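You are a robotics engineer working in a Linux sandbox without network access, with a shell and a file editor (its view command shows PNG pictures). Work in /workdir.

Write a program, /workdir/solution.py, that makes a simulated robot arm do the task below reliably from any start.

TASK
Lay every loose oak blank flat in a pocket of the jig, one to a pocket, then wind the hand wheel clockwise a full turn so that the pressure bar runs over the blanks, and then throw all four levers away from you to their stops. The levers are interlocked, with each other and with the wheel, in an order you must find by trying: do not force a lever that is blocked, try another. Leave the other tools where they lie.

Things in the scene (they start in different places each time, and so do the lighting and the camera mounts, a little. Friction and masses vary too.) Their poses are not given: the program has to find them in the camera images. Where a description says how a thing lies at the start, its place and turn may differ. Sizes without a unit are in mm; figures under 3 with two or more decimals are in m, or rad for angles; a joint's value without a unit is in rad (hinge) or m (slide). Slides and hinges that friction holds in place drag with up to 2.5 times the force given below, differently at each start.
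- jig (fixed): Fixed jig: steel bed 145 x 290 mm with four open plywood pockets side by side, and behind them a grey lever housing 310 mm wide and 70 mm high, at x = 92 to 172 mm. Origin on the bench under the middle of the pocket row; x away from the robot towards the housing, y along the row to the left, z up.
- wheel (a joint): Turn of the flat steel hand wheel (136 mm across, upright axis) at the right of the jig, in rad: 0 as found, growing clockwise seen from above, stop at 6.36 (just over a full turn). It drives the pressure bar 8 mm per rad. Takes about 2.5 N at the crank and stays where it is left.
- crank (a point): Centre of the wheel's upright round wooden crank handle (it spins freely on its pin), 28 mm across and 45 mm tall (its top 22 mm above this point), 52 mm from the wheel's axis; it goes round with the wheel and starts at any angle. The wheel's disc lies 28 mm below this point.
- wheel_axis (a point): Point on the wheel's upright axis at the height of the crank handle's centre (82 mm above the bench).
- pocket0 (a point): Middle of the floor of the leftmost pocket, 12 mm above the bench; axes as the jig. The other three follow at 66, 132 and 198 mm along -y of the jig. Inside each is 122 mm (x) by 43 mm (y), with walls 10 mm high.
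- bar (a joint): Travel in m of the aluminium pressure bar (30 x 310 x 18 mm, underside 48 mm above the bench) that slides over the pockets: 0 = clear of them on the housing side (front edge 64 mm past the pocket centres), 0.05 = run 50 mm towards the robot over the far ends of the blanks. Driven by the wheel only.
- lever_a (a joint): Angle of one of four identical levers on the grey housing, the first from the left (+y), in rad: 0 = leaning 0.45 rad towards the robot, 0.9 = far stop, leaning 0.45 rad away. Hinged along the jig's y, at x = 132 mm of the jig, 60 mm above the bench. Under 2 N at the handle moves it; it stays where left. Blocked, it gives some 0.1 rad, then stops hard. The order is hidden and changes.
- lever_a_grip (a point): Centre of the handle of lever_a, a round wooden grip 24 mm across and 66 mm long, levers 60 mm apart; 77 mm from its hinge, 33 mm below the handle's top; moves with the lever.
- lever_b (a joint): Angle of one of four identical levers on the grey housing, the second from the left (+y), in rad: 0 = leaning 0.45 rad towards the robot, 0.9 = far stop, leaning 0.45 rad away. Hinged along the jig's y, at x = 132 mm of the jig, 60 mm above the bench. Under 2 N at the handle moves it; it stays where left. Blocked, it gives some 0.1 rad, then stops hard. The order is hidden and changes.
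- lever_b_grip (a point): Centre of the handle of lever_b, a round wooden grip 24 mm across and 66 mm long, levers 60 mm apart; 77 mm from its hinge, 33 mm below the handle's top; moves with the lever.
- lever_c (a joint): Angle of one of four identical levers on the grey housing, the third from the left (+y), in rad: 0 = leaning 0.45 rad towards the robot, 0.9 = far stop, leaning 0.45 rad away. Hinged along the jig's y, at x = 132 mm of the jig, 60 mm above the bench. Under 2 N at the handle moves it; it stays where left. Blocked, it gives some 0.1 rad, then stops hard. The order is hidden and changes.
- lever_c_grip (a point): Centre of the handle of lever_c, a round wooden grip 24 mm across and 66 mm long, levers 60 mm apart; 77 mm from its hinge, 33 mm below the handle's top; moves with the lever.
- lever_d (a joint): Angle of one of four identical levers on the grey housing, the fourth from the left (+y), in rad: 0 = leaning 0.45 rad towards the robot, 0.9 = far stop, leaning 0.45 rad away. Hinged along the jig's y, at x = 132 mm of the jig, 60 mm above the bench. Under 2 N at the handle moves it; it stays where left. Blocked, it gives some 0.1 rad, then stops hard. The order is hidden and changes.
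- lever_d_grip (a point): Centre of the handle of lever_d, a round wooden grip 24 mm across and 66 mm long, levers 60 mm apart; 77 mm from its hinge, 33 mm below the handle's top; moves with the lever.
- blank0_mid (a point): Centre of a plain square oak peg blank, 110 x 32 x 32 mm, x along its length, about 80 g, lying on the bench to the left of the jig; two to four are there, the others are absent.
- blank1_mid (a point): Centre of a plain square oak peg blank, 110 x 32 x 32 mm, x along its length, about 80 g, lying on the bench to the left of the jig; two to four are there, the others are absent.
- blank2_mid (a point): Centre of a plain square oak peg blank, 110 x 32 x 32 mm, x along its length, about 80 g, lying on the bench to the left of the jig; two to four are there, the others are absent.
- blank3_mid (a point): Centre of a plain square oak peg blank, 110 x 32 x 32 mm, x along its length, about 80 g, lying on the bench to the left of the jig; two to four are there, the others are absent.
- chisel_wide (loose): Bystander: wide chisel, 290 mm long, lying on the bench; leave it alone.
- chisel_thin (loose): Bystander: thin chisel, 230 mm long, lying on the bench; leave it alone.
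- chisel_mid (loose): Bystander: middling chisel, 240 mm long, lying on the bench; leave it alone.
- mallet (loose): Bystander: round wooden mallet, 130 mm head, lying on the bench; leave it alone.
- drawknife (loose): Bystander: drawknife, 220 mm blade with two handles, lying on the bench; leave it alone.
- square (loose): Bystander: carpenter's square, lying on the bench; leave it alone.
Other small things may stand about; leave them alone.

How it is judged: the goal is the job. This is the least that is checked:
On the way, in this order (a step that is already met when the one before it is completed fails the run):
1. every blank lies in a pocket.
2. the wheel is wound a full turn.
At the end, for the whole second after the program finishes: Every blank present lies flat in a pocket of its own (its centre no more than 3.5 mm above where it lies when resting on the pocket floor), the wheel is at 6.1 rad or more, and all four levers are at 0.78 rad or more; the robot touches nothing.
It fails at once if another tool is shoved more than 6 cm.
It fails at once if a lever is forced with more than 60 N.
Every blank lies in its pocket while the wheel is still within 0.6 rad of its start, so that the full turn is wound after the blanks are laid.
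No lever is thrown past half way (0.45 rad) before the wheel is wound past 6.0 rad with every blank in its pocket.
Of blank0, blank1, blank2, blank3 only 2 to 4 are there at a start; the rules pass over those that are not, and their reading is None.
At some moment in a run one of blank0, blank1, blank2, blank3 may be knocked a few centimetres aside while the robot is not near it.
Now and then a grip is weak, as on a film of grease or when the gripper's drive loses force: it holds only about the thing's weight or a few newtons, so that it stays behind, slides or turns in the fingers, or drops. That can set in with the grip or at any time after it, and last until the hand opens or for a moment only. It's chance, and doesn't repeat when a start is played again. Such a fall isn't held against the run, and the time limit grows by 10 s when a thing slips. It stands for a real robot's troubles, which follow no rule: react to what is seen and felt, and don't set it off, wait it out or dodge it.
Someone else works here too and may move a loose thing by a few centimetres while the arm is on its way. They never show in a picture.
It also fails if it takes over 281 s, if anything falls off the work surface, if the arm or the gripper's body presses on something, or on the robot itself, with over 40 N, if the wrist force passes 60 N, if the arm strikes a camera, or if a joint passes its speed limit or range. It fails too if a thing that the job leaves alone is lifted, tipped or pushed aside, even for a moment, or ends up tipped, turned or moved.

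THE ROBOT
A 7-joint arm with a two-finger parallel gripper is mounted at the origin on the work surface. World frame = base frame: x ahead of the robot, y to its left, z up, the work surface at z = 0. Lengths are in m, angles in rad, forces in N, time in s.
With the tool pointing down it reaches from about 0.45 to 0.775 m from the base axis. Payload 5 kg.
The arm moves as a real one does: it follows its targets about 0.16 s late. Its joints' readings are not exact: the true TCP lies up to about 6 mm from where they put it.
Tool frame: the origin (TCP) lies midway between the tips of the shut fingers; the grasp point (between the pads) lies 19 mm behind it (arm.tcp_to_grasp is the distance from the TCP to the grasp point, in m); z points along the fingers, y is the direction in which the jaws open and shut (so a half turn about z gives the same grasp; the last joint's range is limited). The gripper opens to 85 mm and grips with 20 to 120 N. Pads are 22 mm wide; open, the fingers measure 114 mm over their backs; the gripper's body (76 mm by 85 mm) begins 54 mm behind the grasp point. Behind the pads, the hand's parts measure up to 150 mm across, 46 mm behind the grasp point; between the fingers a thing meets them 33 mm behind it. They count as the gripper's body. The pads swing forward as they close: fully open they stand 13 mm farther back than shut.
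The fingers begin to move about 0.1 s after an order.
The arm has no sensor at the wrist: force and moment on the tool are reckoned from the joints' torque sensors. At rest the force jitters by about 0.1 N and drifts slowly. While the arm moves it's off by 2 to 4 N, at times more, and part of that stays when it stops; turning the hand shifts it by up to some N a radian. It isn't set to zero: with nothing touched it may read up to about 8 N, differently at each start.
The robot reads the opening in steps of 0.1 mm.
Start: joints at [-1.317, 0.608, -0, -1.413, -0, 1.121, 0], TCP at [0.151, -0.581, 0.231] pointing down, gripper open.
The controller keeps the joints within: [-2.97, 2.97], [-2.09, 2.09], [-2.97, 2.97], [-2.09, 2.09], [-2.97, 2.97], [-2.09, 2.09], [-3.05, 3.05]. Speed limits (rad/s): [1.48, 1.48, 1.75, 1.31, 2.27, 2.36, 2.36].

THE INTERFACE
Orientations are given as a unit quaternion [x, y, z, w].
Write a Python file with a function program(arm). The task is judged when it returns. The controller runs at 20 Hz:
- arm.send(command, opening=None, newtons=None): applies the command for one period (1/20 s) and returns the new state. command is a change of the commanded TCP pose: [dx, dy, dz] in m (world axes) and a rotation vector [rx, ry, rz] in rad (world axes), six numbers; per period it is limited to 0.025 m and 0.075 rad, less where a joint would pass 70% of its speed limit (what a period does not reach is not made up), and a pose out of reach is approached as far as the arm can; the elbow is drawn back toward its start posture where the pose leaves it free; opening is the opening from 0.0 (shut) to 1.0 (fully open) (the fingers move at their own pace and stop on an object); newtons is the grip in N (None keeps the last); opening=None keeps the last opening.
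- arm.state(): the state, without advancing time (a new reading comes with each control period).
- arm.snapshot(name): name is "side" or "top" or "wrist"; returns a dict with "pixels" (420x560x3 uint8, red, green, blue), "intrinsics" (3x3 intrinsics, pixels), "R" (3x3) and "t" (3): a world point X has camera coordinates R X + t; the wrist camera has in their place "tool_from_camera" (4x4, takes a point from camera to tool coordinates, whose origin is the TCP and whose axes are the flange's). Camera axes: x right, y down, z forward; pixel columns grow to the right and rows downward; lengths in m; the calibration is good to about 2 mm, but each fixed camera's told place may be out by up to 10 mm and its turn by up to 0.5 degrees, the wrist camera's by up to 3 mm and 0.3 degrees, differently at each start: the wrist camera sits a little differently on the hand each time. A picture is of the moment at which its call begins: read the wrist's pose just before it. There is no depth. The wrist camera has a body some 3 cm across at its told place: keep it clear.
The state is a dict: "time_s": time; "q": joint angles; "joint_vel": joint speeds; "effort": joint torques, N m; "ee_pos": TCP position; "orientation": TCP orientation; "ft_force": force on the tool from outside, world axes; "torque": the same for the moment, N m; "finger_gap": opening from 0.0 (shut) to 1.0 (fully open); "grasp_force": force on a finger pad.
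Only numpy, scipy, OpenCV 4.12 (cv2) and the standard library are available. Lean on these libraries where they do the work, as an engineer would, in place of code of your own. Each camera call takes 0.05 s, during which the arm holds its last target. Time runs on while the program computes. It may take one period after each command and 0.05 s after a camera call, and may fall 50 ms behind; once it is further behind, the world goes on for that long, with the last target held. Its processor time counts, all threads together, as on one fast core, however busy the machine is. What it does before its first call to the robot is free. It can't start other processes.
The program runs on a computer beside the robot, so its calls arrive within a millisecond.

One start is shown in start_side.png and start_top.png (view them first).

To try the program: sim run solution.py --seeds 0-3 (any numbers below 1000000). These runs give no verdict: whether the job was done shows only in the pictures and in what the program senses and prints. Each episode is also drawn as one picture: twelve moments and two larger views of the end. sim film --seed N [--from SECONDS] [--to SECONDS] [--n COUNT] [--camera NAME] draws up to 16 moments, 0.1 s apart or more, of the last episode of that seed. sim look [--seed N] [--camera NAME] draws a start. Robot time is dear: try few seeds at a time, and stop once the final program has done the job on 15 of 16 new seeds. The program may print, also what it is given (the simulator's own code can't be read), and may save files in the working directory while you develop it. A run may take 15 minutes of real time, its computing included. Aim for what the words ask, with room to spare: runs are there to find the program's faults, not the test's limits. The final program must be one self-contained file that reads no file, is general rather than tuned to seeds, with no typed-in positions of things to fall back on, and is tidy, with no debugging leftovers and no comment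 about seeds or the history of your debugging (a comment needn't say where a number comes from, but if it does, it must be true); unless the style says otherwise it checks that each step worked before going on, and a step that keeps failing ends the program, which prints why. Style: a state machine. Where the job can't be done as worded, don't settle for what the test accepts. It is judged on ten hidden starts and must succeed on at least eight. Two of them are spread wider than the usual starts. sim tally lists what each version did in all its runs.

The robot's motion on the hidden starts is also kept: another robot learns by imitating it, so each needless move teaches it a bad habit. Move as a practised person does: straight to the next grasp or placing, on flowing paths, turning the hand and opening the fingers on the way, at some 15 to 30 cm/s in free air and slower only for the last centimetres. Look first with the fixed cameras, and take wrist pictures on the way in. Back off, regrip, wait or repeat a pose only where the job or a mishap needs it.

View /workdir/start_side.png

View /workdir/start_top.png

```bash
cd /workdir; ls -la; sim --help; sim run --help; sim look --help; sim film --help; nproc; python3 -V; python3 -c "import matplotlib"
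```

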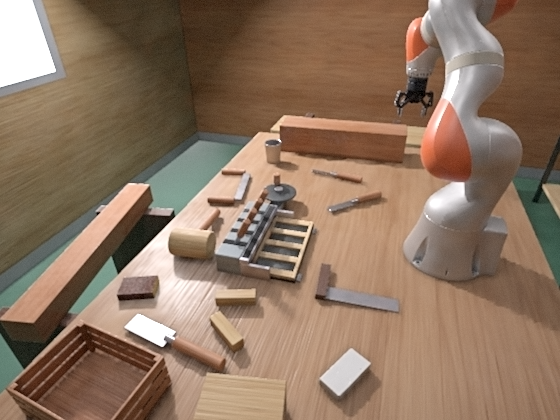

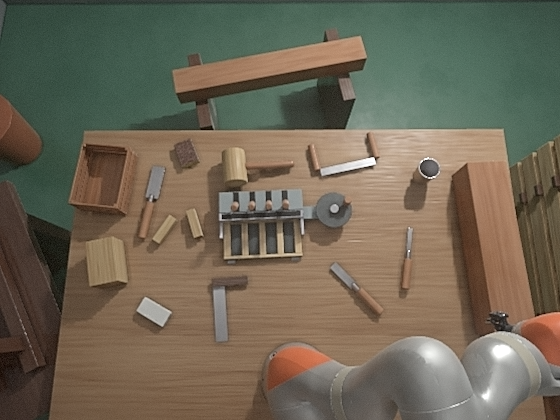

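```text
total 684
drwxr-xr-x  3 agent agent   4096 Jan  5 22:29 .
drwxr-xr-x 23 root  root    4096 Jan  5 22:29 ..
drwxr-xr-x  2 agent agent   4096 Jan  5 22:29 pics
-rw-r--r--  1 agent agent 346230 Jan  1  1970 start_side.png
-rw-r--r--  1 agent agent 338558 Jan  1  1970 start_top.png
usage: sim [-h] {run,look,film,tally} ...

positional arguments:
  {run,look,film,tally}

options:
  -h, --help            show this help message and exit
usage: sim run [-h] [--seeds SEEDS] [--film] program

positional arguments:
  program

options:
  -h, --help     show this help message and exit
  --seeds SEEDS
  --film
usage: sim look [-h] [--seed SEED] [--camera CAMERA]

options:
  -h, --help       show this help message and exit
  --seed SEED
  --camera CAMERA
usage: sim film [-h] [--seed SEED] [--from START] [--to STOP] [--n N]
                [--camera CAMERA]

options:
  -h, --help       show this help message and exit
  --seed SEED
  --from START
  --to STOP
  --n N
  --camera CAMERA
4
Python 3.13.15
Traceback (most recent call last):
  File "<string>", line 1, in <module>
    import matplotlib
ModuleNotFoundError: No module named 'matplotlib'
```

```bash
cd /workdir; for s in 1 2 3; do sim look --seed $s; done; sim look --seed 1 --camera wrist; ls pics; sim tally
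```

```text
picture: /workdir/pics/look_1.png
picture: /workdir/pics/look_2.png
picture: /workdir/pics/look_3.png
picture: /workdir/pics/look_4.png
look_1.png
look_2.png
look_3.png
look_4.png
no runs yet
```

View /workdir/pics/look_1.png

View /workdir/pics/look_4.png

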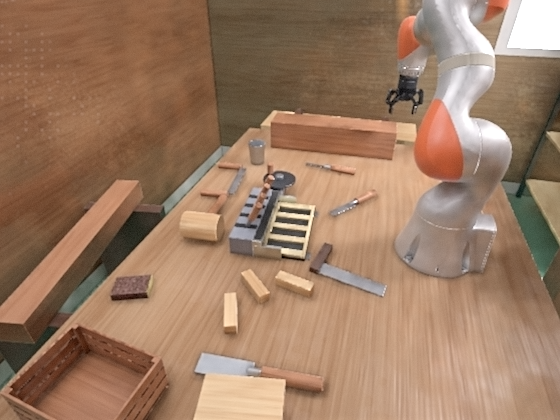

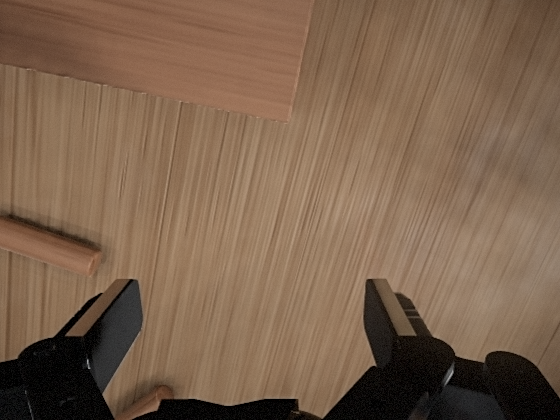

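```bash
cd /workdir; mkdir -p data; cat > grab.py <<'E'
import numpy as np, pickle, os, time
def program(arm):
    d={'state':arm.state()}
    for n in ('side','top','wrist'): d[n]=arm.snapshot(n)
    k=int(d['top']['pixels'].astype(np.int64).sum())
    pickle.dump(d,open(f'data/start_{k}.pkl','wb'))
    print('KEY',k)
    np.set_printoptions(precision=4,suppress=True)
    for n in ('side','top'): print(n,-np.array(d[n]['R']).T@d[n]['t'])
E
time sim run grab.py --seeds 0-15 | tee grab.log; ls data; python3 -c "
import pickle,glob,numpy as np
np.set_printoptions(precision=4,suppress=True)
d=pickle.load(open(glob.glob('data/start*')[0],'rb'))
print(d['state'])
for n in ('side','top','wrist'): print({k:v for k,v in d[n].items() if k!='pixels'})"
```

```text
seed 0: ran (1.45 s)
  peaks (forces smoothed over 0.04 s; joint_speed as a share of its limit): {'wrist_N': 0.02, 'joint_speed': 0.0}
  printed:
    KEY 71234260
    side [0.2163 1.0077 0.7819]
    top [0.2173 0.0409 1.5096]
seed 1: ran (1.45 s)
  peaks (forces smoothed over 0.04 s; joint_speed as a share of its limit): {'wrist_N': 0.02, 'joint_speed': 0.0}
  printed:
    KEY 71456691
    side [0.2329 1.0047 0.7782]
    top [0.2117 0.0631 1.4883]
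seed 2: ran (1.45 s)
  peaks (forces smoothed over 0.04 s; joint_speed as a share of its limit): {'wrist_N': 0.02, 'joint_speed': 0.0}
  printed:
    KEY 69244106
    side [0.219  1.0181 0.787 ]
    top [0.213  0.0325 1.494 ]
seed 3: ran (1.45 s)
  peaks (forces smoothed over 0.04 s; joint_speed as a share of its limit): {'wrist_N': 0.02, 'joint_speed': 0.0}
  printed:
    KEY 70299227
    side [0.2337 1.0221 0.7766]
    top [0.2415 0.0293 1.5261]
seed 4: ran (1.45 s)
  peaks (forces smoothed over 0.04 s; joint_speed as a share of its limit): {'wrist_N': 0.02, 'joint_speed': 0.0}
  printed:
    KEY 69201365
    side [0.2093 1.0149 0.7764]
    top [0.2292 0.0334 1.5104]
seed 5: ran (1.45 s)
  peaks (forces smoothed over 0.04 s; joint_speed as a share of its limit): {'wrist_N': 0.02, 'joint_speed': 0.0}
  printed:
    KEY 74967790
    side [0.2207 1.0039 0.7987]
    top [0.2176 0.0409 1.5192]
seed 6: ran (1.45 s)
  peaks (forces smoothed over 0.04 s; joint_speed as a share of its limit): {'wrist_N': 0.02, 'joint_speed': 0.0}
  printed:
    KEY 68356685
    side [0.2162 1.0352 0.7716]
    top [0.2077 0.0468 1.4888]
seed 7: ran (1.45 s)
  peaks (forces smoothed over 0.04 s; joint_speed as a share of its limit): {'wrist_N': 0.02, 'joint_speed': 0.0}
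  printed:
    KEY 73235152
    side [0.208  1.004  0.7782]
    top [0.1956 0.0402 1.4978]
seed 8: ran (1.45 s)
  peaks (forces smoothed over 0.04 s; joint_speed as a share of its limit): {'wrist_N': 0.02, 'joint_speed': 0.0}
  printed:
    KEY 69932556
    side [0.2401 1.0232 0.7796]
    top [0.2137 0.0534 1.526 ]
seed 9: ran (1.45 s)
  peaks (forces smoothed over 0.04 s; joint_speed as a share of its limit): {'wrist_N': 0.02, 'joint_speed': 0.0}
  printed:
    KEY 70918821
    side [0.2078 1.0299 0.7789]
    top [0.2311 0.0382 1.5072]
seed 10: ran (1.45 s)
  peaks (forces smoothed over 0.04 s; joint_speed as a share of its limit): {'wrist_N': 0.02, 'joint_speed': 0.0}
  printed:
    KEY 72235885
    side [0.2267 1.0344 0.7775]
    top [0.2104 0.0317 1.51  ]
seed 11: ran (1.45 s)
  peaks (forces smoothed over 0.04 s; joint_speed as a share of its limit): {'wrist_N': 0.02, 'joint_speed': 0.0}
  printed:
    KEY 72570334
    side [0.2345 0.9934 0.7907]
    top [0.223  0.0423 1.5242]
seed 12: ran (1.45 s)
  peaks (forces smoothed over 0.04 s; joint_speed as a share of its limit): {'wrist_N': 0.02, 'joint_speed': 0.0}
  printed:
    KEY 71514068
    side [0.2328 1.0305 0.7993]
    top [0.22   0.0553 1.4943]
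seed 13: ran (1.45 s)
  peaks (forces smoothed over 0.04 s; joint_speed as a share of its limit): {'wrist_N': 0.02, 'joint_speed': 0.0}
  printed:
    KEY 74392248
    side [0.2396 1.0085 0.7913]
    top [0.2378 0.0531 1.5207]
seed 14: ran (1.45 s)
  peaks (forces smoothed over 0.04 s; joint_speed as a share of its limit): {'wrist_N': 0.02, 'joint_speed': 0.0}
  printed:
    KEY 71003749
    side [0.2091 0.999  0.791 ]
    top [0.2424 0.0598 1.4995]
seed 15: ran (1.45 s)
  peaks (forces smoothed over 0.04 s; joint_speed as a share of its limit): {'wrist_N': 0.02, 'joint_speed': 0.0}
  printed:
    KEY 73177139
    side [0.2361 1.0133 0.7781]
    top [0.2457 0.029  1.5185]
16 run
start_68356685.pkl
start_69201365.pkl
start_69244106.pkl
start_69932556.pkl
start_70299227.pkl
start_70918821.pkl
start_71003749.pkl
start_71234260.pkl
start_71456691.pkl
start_71514068.pkl
start_72235885.pkl
start_72570334.pkl
start_73177139.pkl
start_73235152.pkl
start_74392248.pkl
start_74967790.pkl
{'time_s': 0.0, 'q': array([-1.317 ,  0.6078,  0.    , -1.4132,  0.    ,  1.1206, -0.    ]), 'joint_vel': array([-0.0001, -0.    ,  0.0013, -0.0005,  0.0002,  0.0005, -0.0003]), 'effort': array([ -0.0404, -57.9773,  -0.5178,  23.13  ,  -0.7326,   0.4818,
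        -0.0715]), 'ee_pos': array([ 0.1506, -0.5808,  0.2313]), 'orientation': array([ 0.7909, -0.6119, -0.    , -0.    ]), 'ft_force': array([ 0.7212, -1.9538,  0.0143]), 'torque': array([-0.2276, -0.0815, -0.0721]), 'grasp_force': 0.0, 'finger_gap': 0.9999765807962527}
{'intrinsics': array([[362.2562,   0.    , 275.0247],
       [  0.    , 362.2562, 204.9593],
       [  0.    ,   0.    ,   1.    ]]), 'R': array([[-0.9517, -0.3061, -0.024 ],
       [-0.155 ,  0.5465, -0.823 ],
       [ 0.265 , -0.7795, -0.5675]]), 't': array([0.524 , 0.124 , 1.1692])}
{'intrinsics': array([[408.9606,   0.    , 278.1479],
       [  0.    , 408.9606, 215.9861],
       [  0.    ,   0.    ,   1.    ]]), 'R': array([[ 0.0897, -0.9959,  0.0077],
       [-0.9668, -0.0889, -0.2398],
       [ 0.2395,  0.014 , -0.9708]]), 't': array([0.0109, 0.5517, 1.4067])}
{'intrinsics': array([[380.4269,   0.    , 285.7512],
       [  0.    , 380.4269, 207.2159],
       [  0.    ,   0.    ,   1.    ]]), 'tool_from_camera': array([[-0.0007, -0.9549, -0.297 ,  0.0755],
       [ 1.    , -0.0007, -0.0002,  0.0106],
       [-0.    , -0.297 ,  0.9549, -0.1434],
       [ 0.    ,  0.    ,  0.    ,  1.    ]])}

real	0m12.365s
user	0m0.023s
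sys	0m0.004s
```

```bash
cd /workdir; cat > common.py <<'E'
import pickle,re,numpy as np,cv2
np.set_printoptions(precision=4,suppress=True,linewidth=150)
KEY={int(a):b for a,b in re.findall(r'seed (\d+):.*?KEY (\d+)',open('/workdir/grab.log').read(),re.S)}
def load(s): return pickle.load(open(f'/workdir/data/start_{KEY[s]}.pkl','rb'))
def ortho(c,z,x0=.3,x1=.95,y0=-.45,y1=.65,res=.0018):
    xs=np.arange(x1,x0,-res); ys=np.arange(y1,y0,-res)
    X,Y=np.meshgrid(xs,ys,indexing='ij'); P=np.stack([X,Y,X*0+z],-1)@c['R'].T+c['t']; p=P@c['intrinsics'].T
    p=(p[...,:2]/p[...,2:]).astype(np.float32)
    return cv2.remap(c['pixels'],p[...,0],p[...,1],cv2.INTER_CUBIC)
def sheet(ims,n,path):
    ims=list(ims)
    while len(ims)%n: ims.append(ims[0]*0)
    cv2.imwrite(path,np.vstack([np.hstack(ims[i:i+n]) for i in range(0,len(ims),n)])[...,::-1])
E
python3 -c "
from common import *
sheet([ortho(load(s)['top'],.03) for s in range(9)],3,'a.png')
sheet([ortho(load(s)['top'],.03) for s in range(9,16)],3,'b.png')
sheet([load(s)['side']['pixels'] for s in range(2,11)],3,'c.png')
"
```

View /workdir/a.png

View /workdir/b.png

View /workdir/c.png

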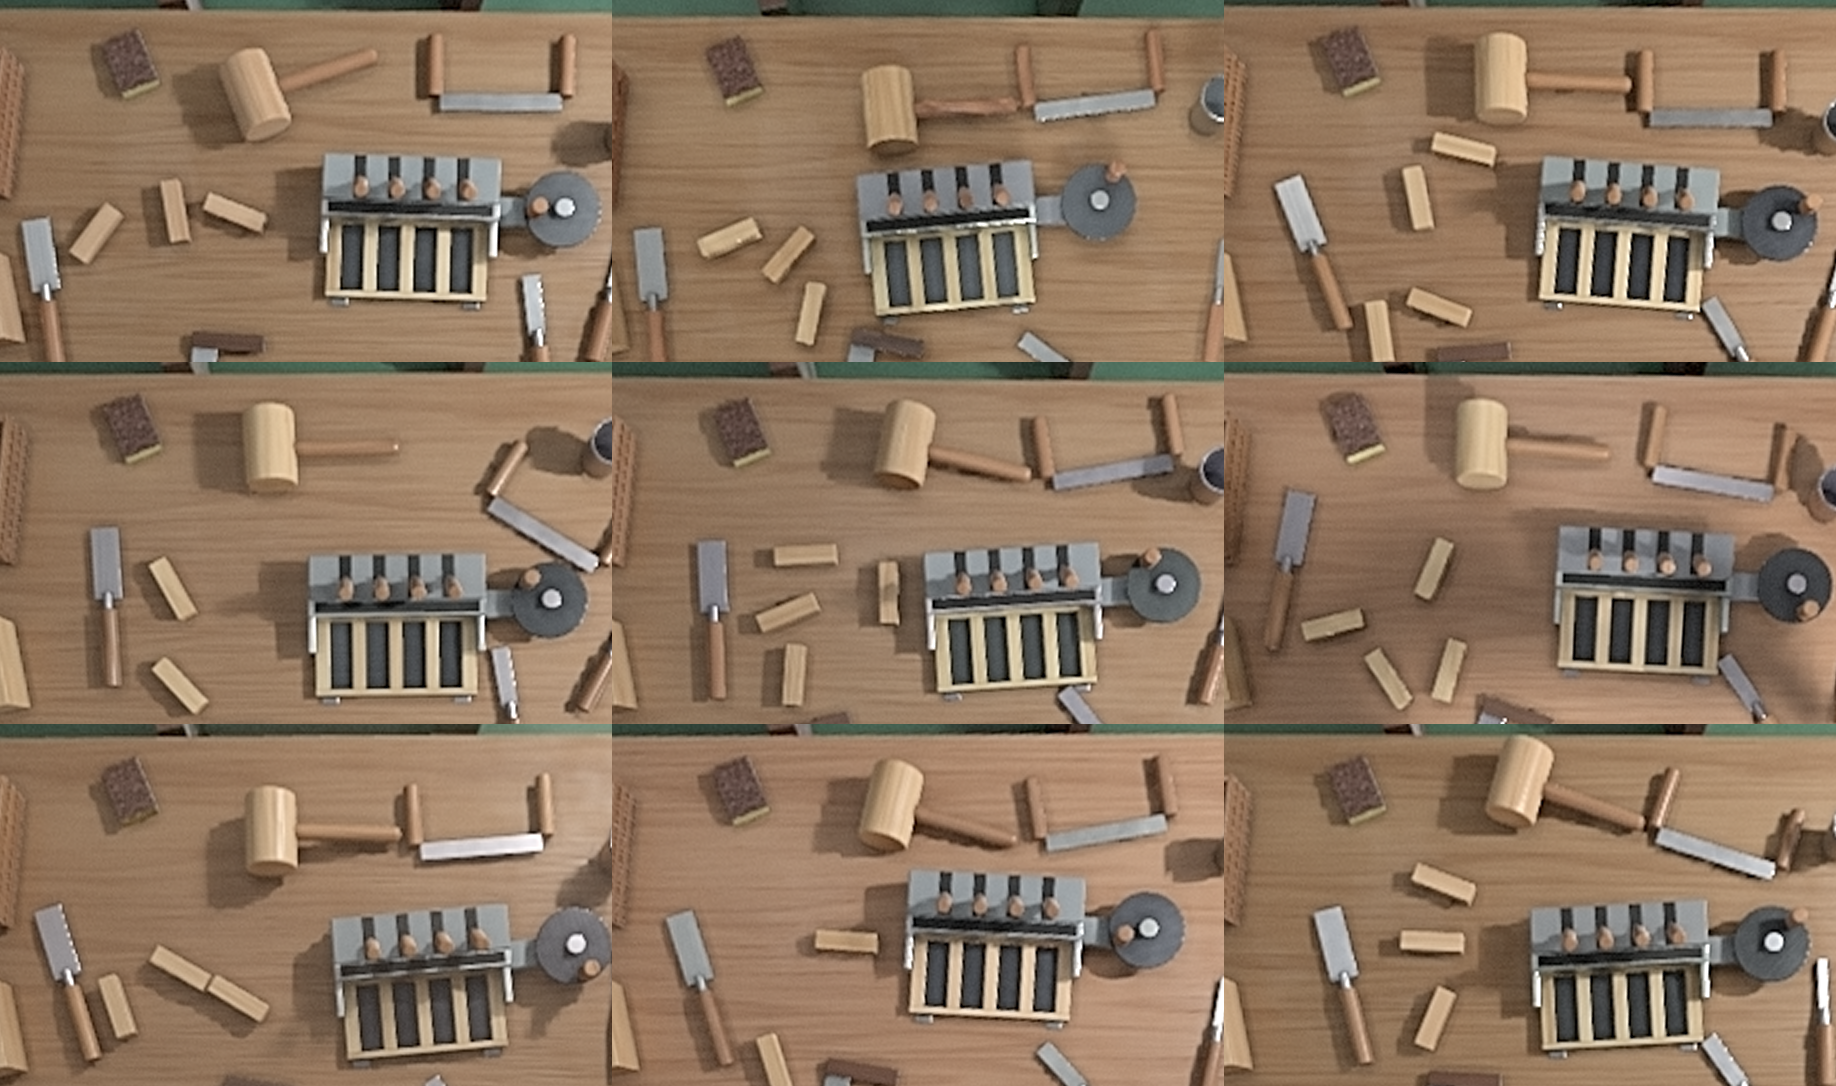

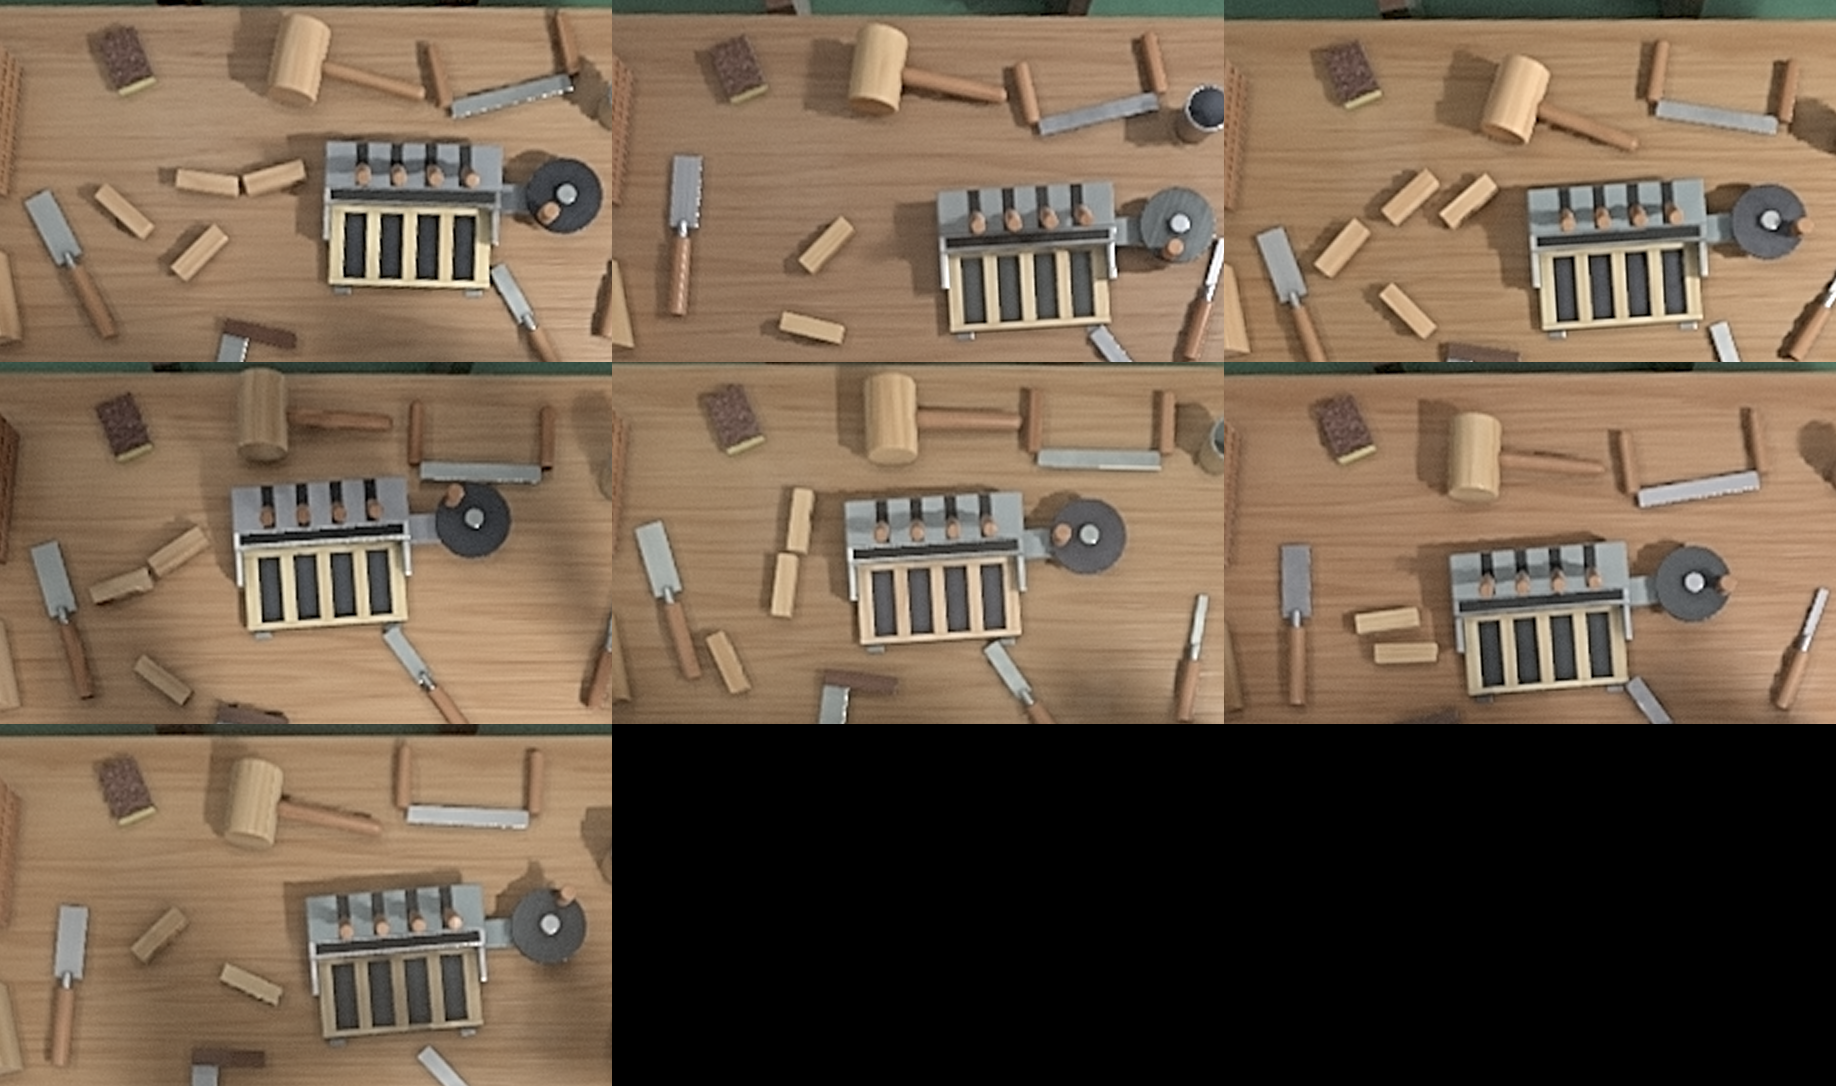

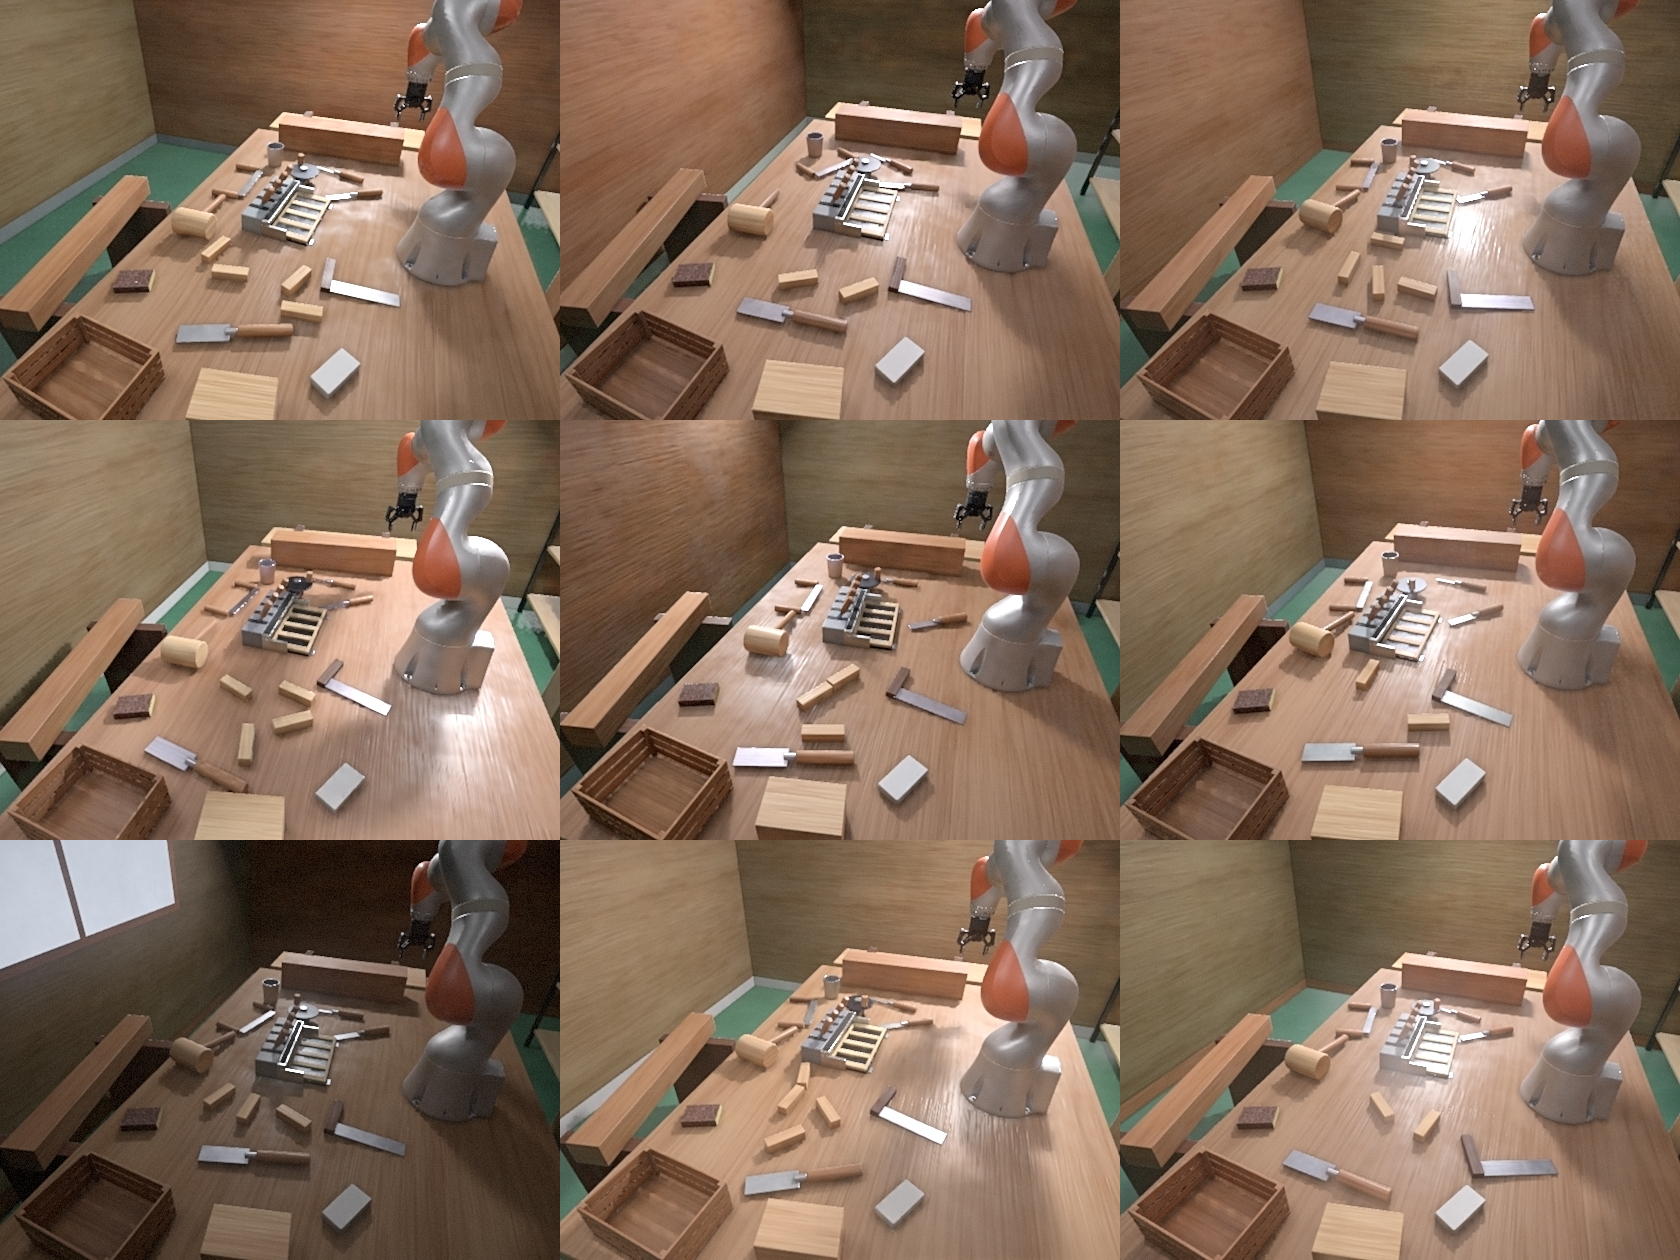

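```bash
cd /workdir; cat > t1.py <<'E'
from common import *
ims=[]
for s in range(16):
    d=load(s); T=d['wrist']['tool_from_camera']; print(s,T[:3,3],T[:3,2],d['wrist']['intrinsics'][[0,0,1],[0,2,2]])
    o=ortho(d['top'],.032,x0=.2,x1=.9,y0=-.1,y1=.7,res=.002).astype(np.float32)/255
    h=cv2.cvtColor(cv2.GaussianBlur(o,(0,0),1.2),cv2.COLOR_RGB2HSV)[...,0]
    h=h-np.median(h)
    ims.append(cv2.cvtColor(np.clip(100+h*10,0,255).astype(np.uint8),cv2.COLOR_GRAY2RGB))
sheet(ims,4,'a.png')
sheet([load(s)['wrist']['pixels'][240:,40:520] for s in range(16)],4,'b.png')
E
python3 t1.py
cat > ex1.py <<'E'
import numpy as np, pickle
from scipy.spatial.transform import Rotation as Ro
def program(arm):
    s=arm.state(); log=[]; pics=[]
    top=arm.snapshot('top')
    cur=np.r_[s['ee_pos'],-1.317]
    def snap():
        st=arm.state(); pics.append((st,arm.snapshot('wrist')))
    def go(t,T,op=None,polar=False,hold=10):
        nonlocal cur
        t=np.array(t,float); a=cur.copy(); n=int(T*20)
        f=lambda p: np.r_[np.hypot(p[0],p[1]),np.arctan2(p[1],p[0]),p[2:]]
        for i in range(1,n+hold+1):
            u=min(i/n,1); u=u*u*(3-2*u)
            p=f(a)+(f(t)-f(a))*u; p=np.r_[p[0]*np.cos(p[1]),p[0]*np.sin(p[1]),p[2:]]
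            d=p-cur; cur=p
            st=arm.send([*d[:3],0,0,d[3]],op); log.append((p,st))
            if i==n*2//3: snap()
        snap(); print(np.round(t,3),np.round(st['ee_pos'],4),np.round(st['q'],3),np.round(Ro.from_quat(st['orientation']).as_euler('ZYX'),3))
    go([.55,-.33,.25,-np.pi],3)
    go([.48,-.08,.24,-np.pi],2)
    go([.48,.05,.24,-np.pi],2)
    go([.48,.15,.24,-np.pi],2)
    go([.55,.3,.2,-2],2,.55)
    go([.57,.33,.11,-2],1,.55)
    pickle.dump((top,log,pics),open('data/ex1.pkl','wb'))
E
sim run ex1.py --seeds 0; python3 -c "
from common import *
top,log,pics=pickle.load(open('data/ex1.pkl','rb'))
sheet([pics[i][1]['pixels'] for i in (1,2,3,4,5,8,9,10,11)],3,'c.png')"
```

View /workdir/a.png

View /workdir/b.png

View /workdir/c.png

```text
0 [ 0.0755  0.0106 -0.1434] [-0.297  -0.0002  0.9549] [380.4269 285.7512 207.2159]
1 [ 0.0755  0.0106 -0.1434] [-0.297  -0.0002  0.9549] [380.4269 285.7512 207.2159]
2 [ 0.0755  0.0106 -0.1434] [-0.297  -0.0002  0.9549] [380.4269 285.7512 207.2159]
3 [ 0.0755  0.0106 -0.1434] [-0.297  -0.0002  0.9549] [380.4269 285.7512 207.2159]
4 [ 0.0755  0.0106 -0.1434] [-0.297  -0.0002  0.9549] [380.4269 285.7512 207.2159]
5 [ 0.0755  0.0106 -0.1434] [-0.297  -0.0002  0.9549] [380.4269 285.7512 207.2159]
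6 [ 0.0755  0.0106 -0.1434] [-0.297  -0.0002  0.9549] [380.4269 285.7512 207.2159]
7 [ 0.0755  0.0106 -0.1434] [-0.297  -0.0002  0.9549] [380.4269 285.7512 207.2159]
8 [ 0.0755  0.0106 -0.1434] [-0.297  -0.0002  0.9549] [380.4269 285.7512 207.2159]
9 [ 0.0755  0.0106 -0.1434] [-0.297  -0.0002  0.9549] [380.4269 285.7512 207.2159]
10 [ 0.0755  0.0106 -0.1434] [-0.297  -0.0002  0.9549] [380.4269 285.7512 207.2159]
11 [ 0.0755  0.0106 -0.1434] [-0.297  -0.0002  0.9549] [380.4269 285.7512 207.2159]
12 [ 0.0755  0.0106 -0.1434] [-0.297  -0.0002  0.9549] [380.4269 285.7512 207.2159]
13 [ 0.0755  0.0106 -0.1434] [-0.297  -0.0002  0.9549] [380.4269 285.7512 207.2159]
14 [ 0.0755  0.0106 -0.1434] [-0.297  -0.0002  0.9549] [380.4269 285.7512 207.2159]
15 [ 0.0755  0.0106 -0.1434] [-0.297  -0.0002  0.9549] [380.4269 285.7512 207.2159]
seed 0: ran (16.95 s)
  peaks (forces smoothed over 0.04 s; joint_speed as a share of its limit): {'wrist_N': 1.86, 'joint_speed': 0.53}
  printed:
    [ 0.55  -0.33   0.25  -3.142] [ 0.55 -0.33  0.25] [-0.446  0.689 -0.16  -1.235  0.108  1.227  2.534] [-3.142  0.     3.142]
    [ 0.48  -0.08   0.24  -3.142] [ 0.48 -0.08  0.24] [-0.122  0.361 -0.053 -1.773  0.022  1.008  2.958] [-3.142  0.    -3.142]
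    [ 0.48   0.05   0.24  -3.142] [0.48 0.05 0.24] [ 0.531  0.396 -0.537 -1.785  0.233  1.024  3.046] [-3.14  -0.    -3.142]
    [ 0.48   0.15   0.24  -3.142] [0.48 0.15 0.24] [ 0.978  0.553 -0.919 -1.724  0.485  1.11   3.046] [-3.139  0.    -3.142]
    [ 0.55  0.3   0.2  -2.  ] [0.55 0.3  0.2 ] [ 0.676  0.716 -0.286 -1.344  0.208  1.111  2.364] [-2.    -0.     3.142]
    [ 0.57  0.33  0.11 -2.  ] [0.57 0.33 0.11] [ 0.609  0.884 -0.145 -1.269  0.133  0.998  2.444] [-2.    -0.     3.142]
seed 0 drawn, picture: /workdir/pics/film_17_0.png
1 run
```

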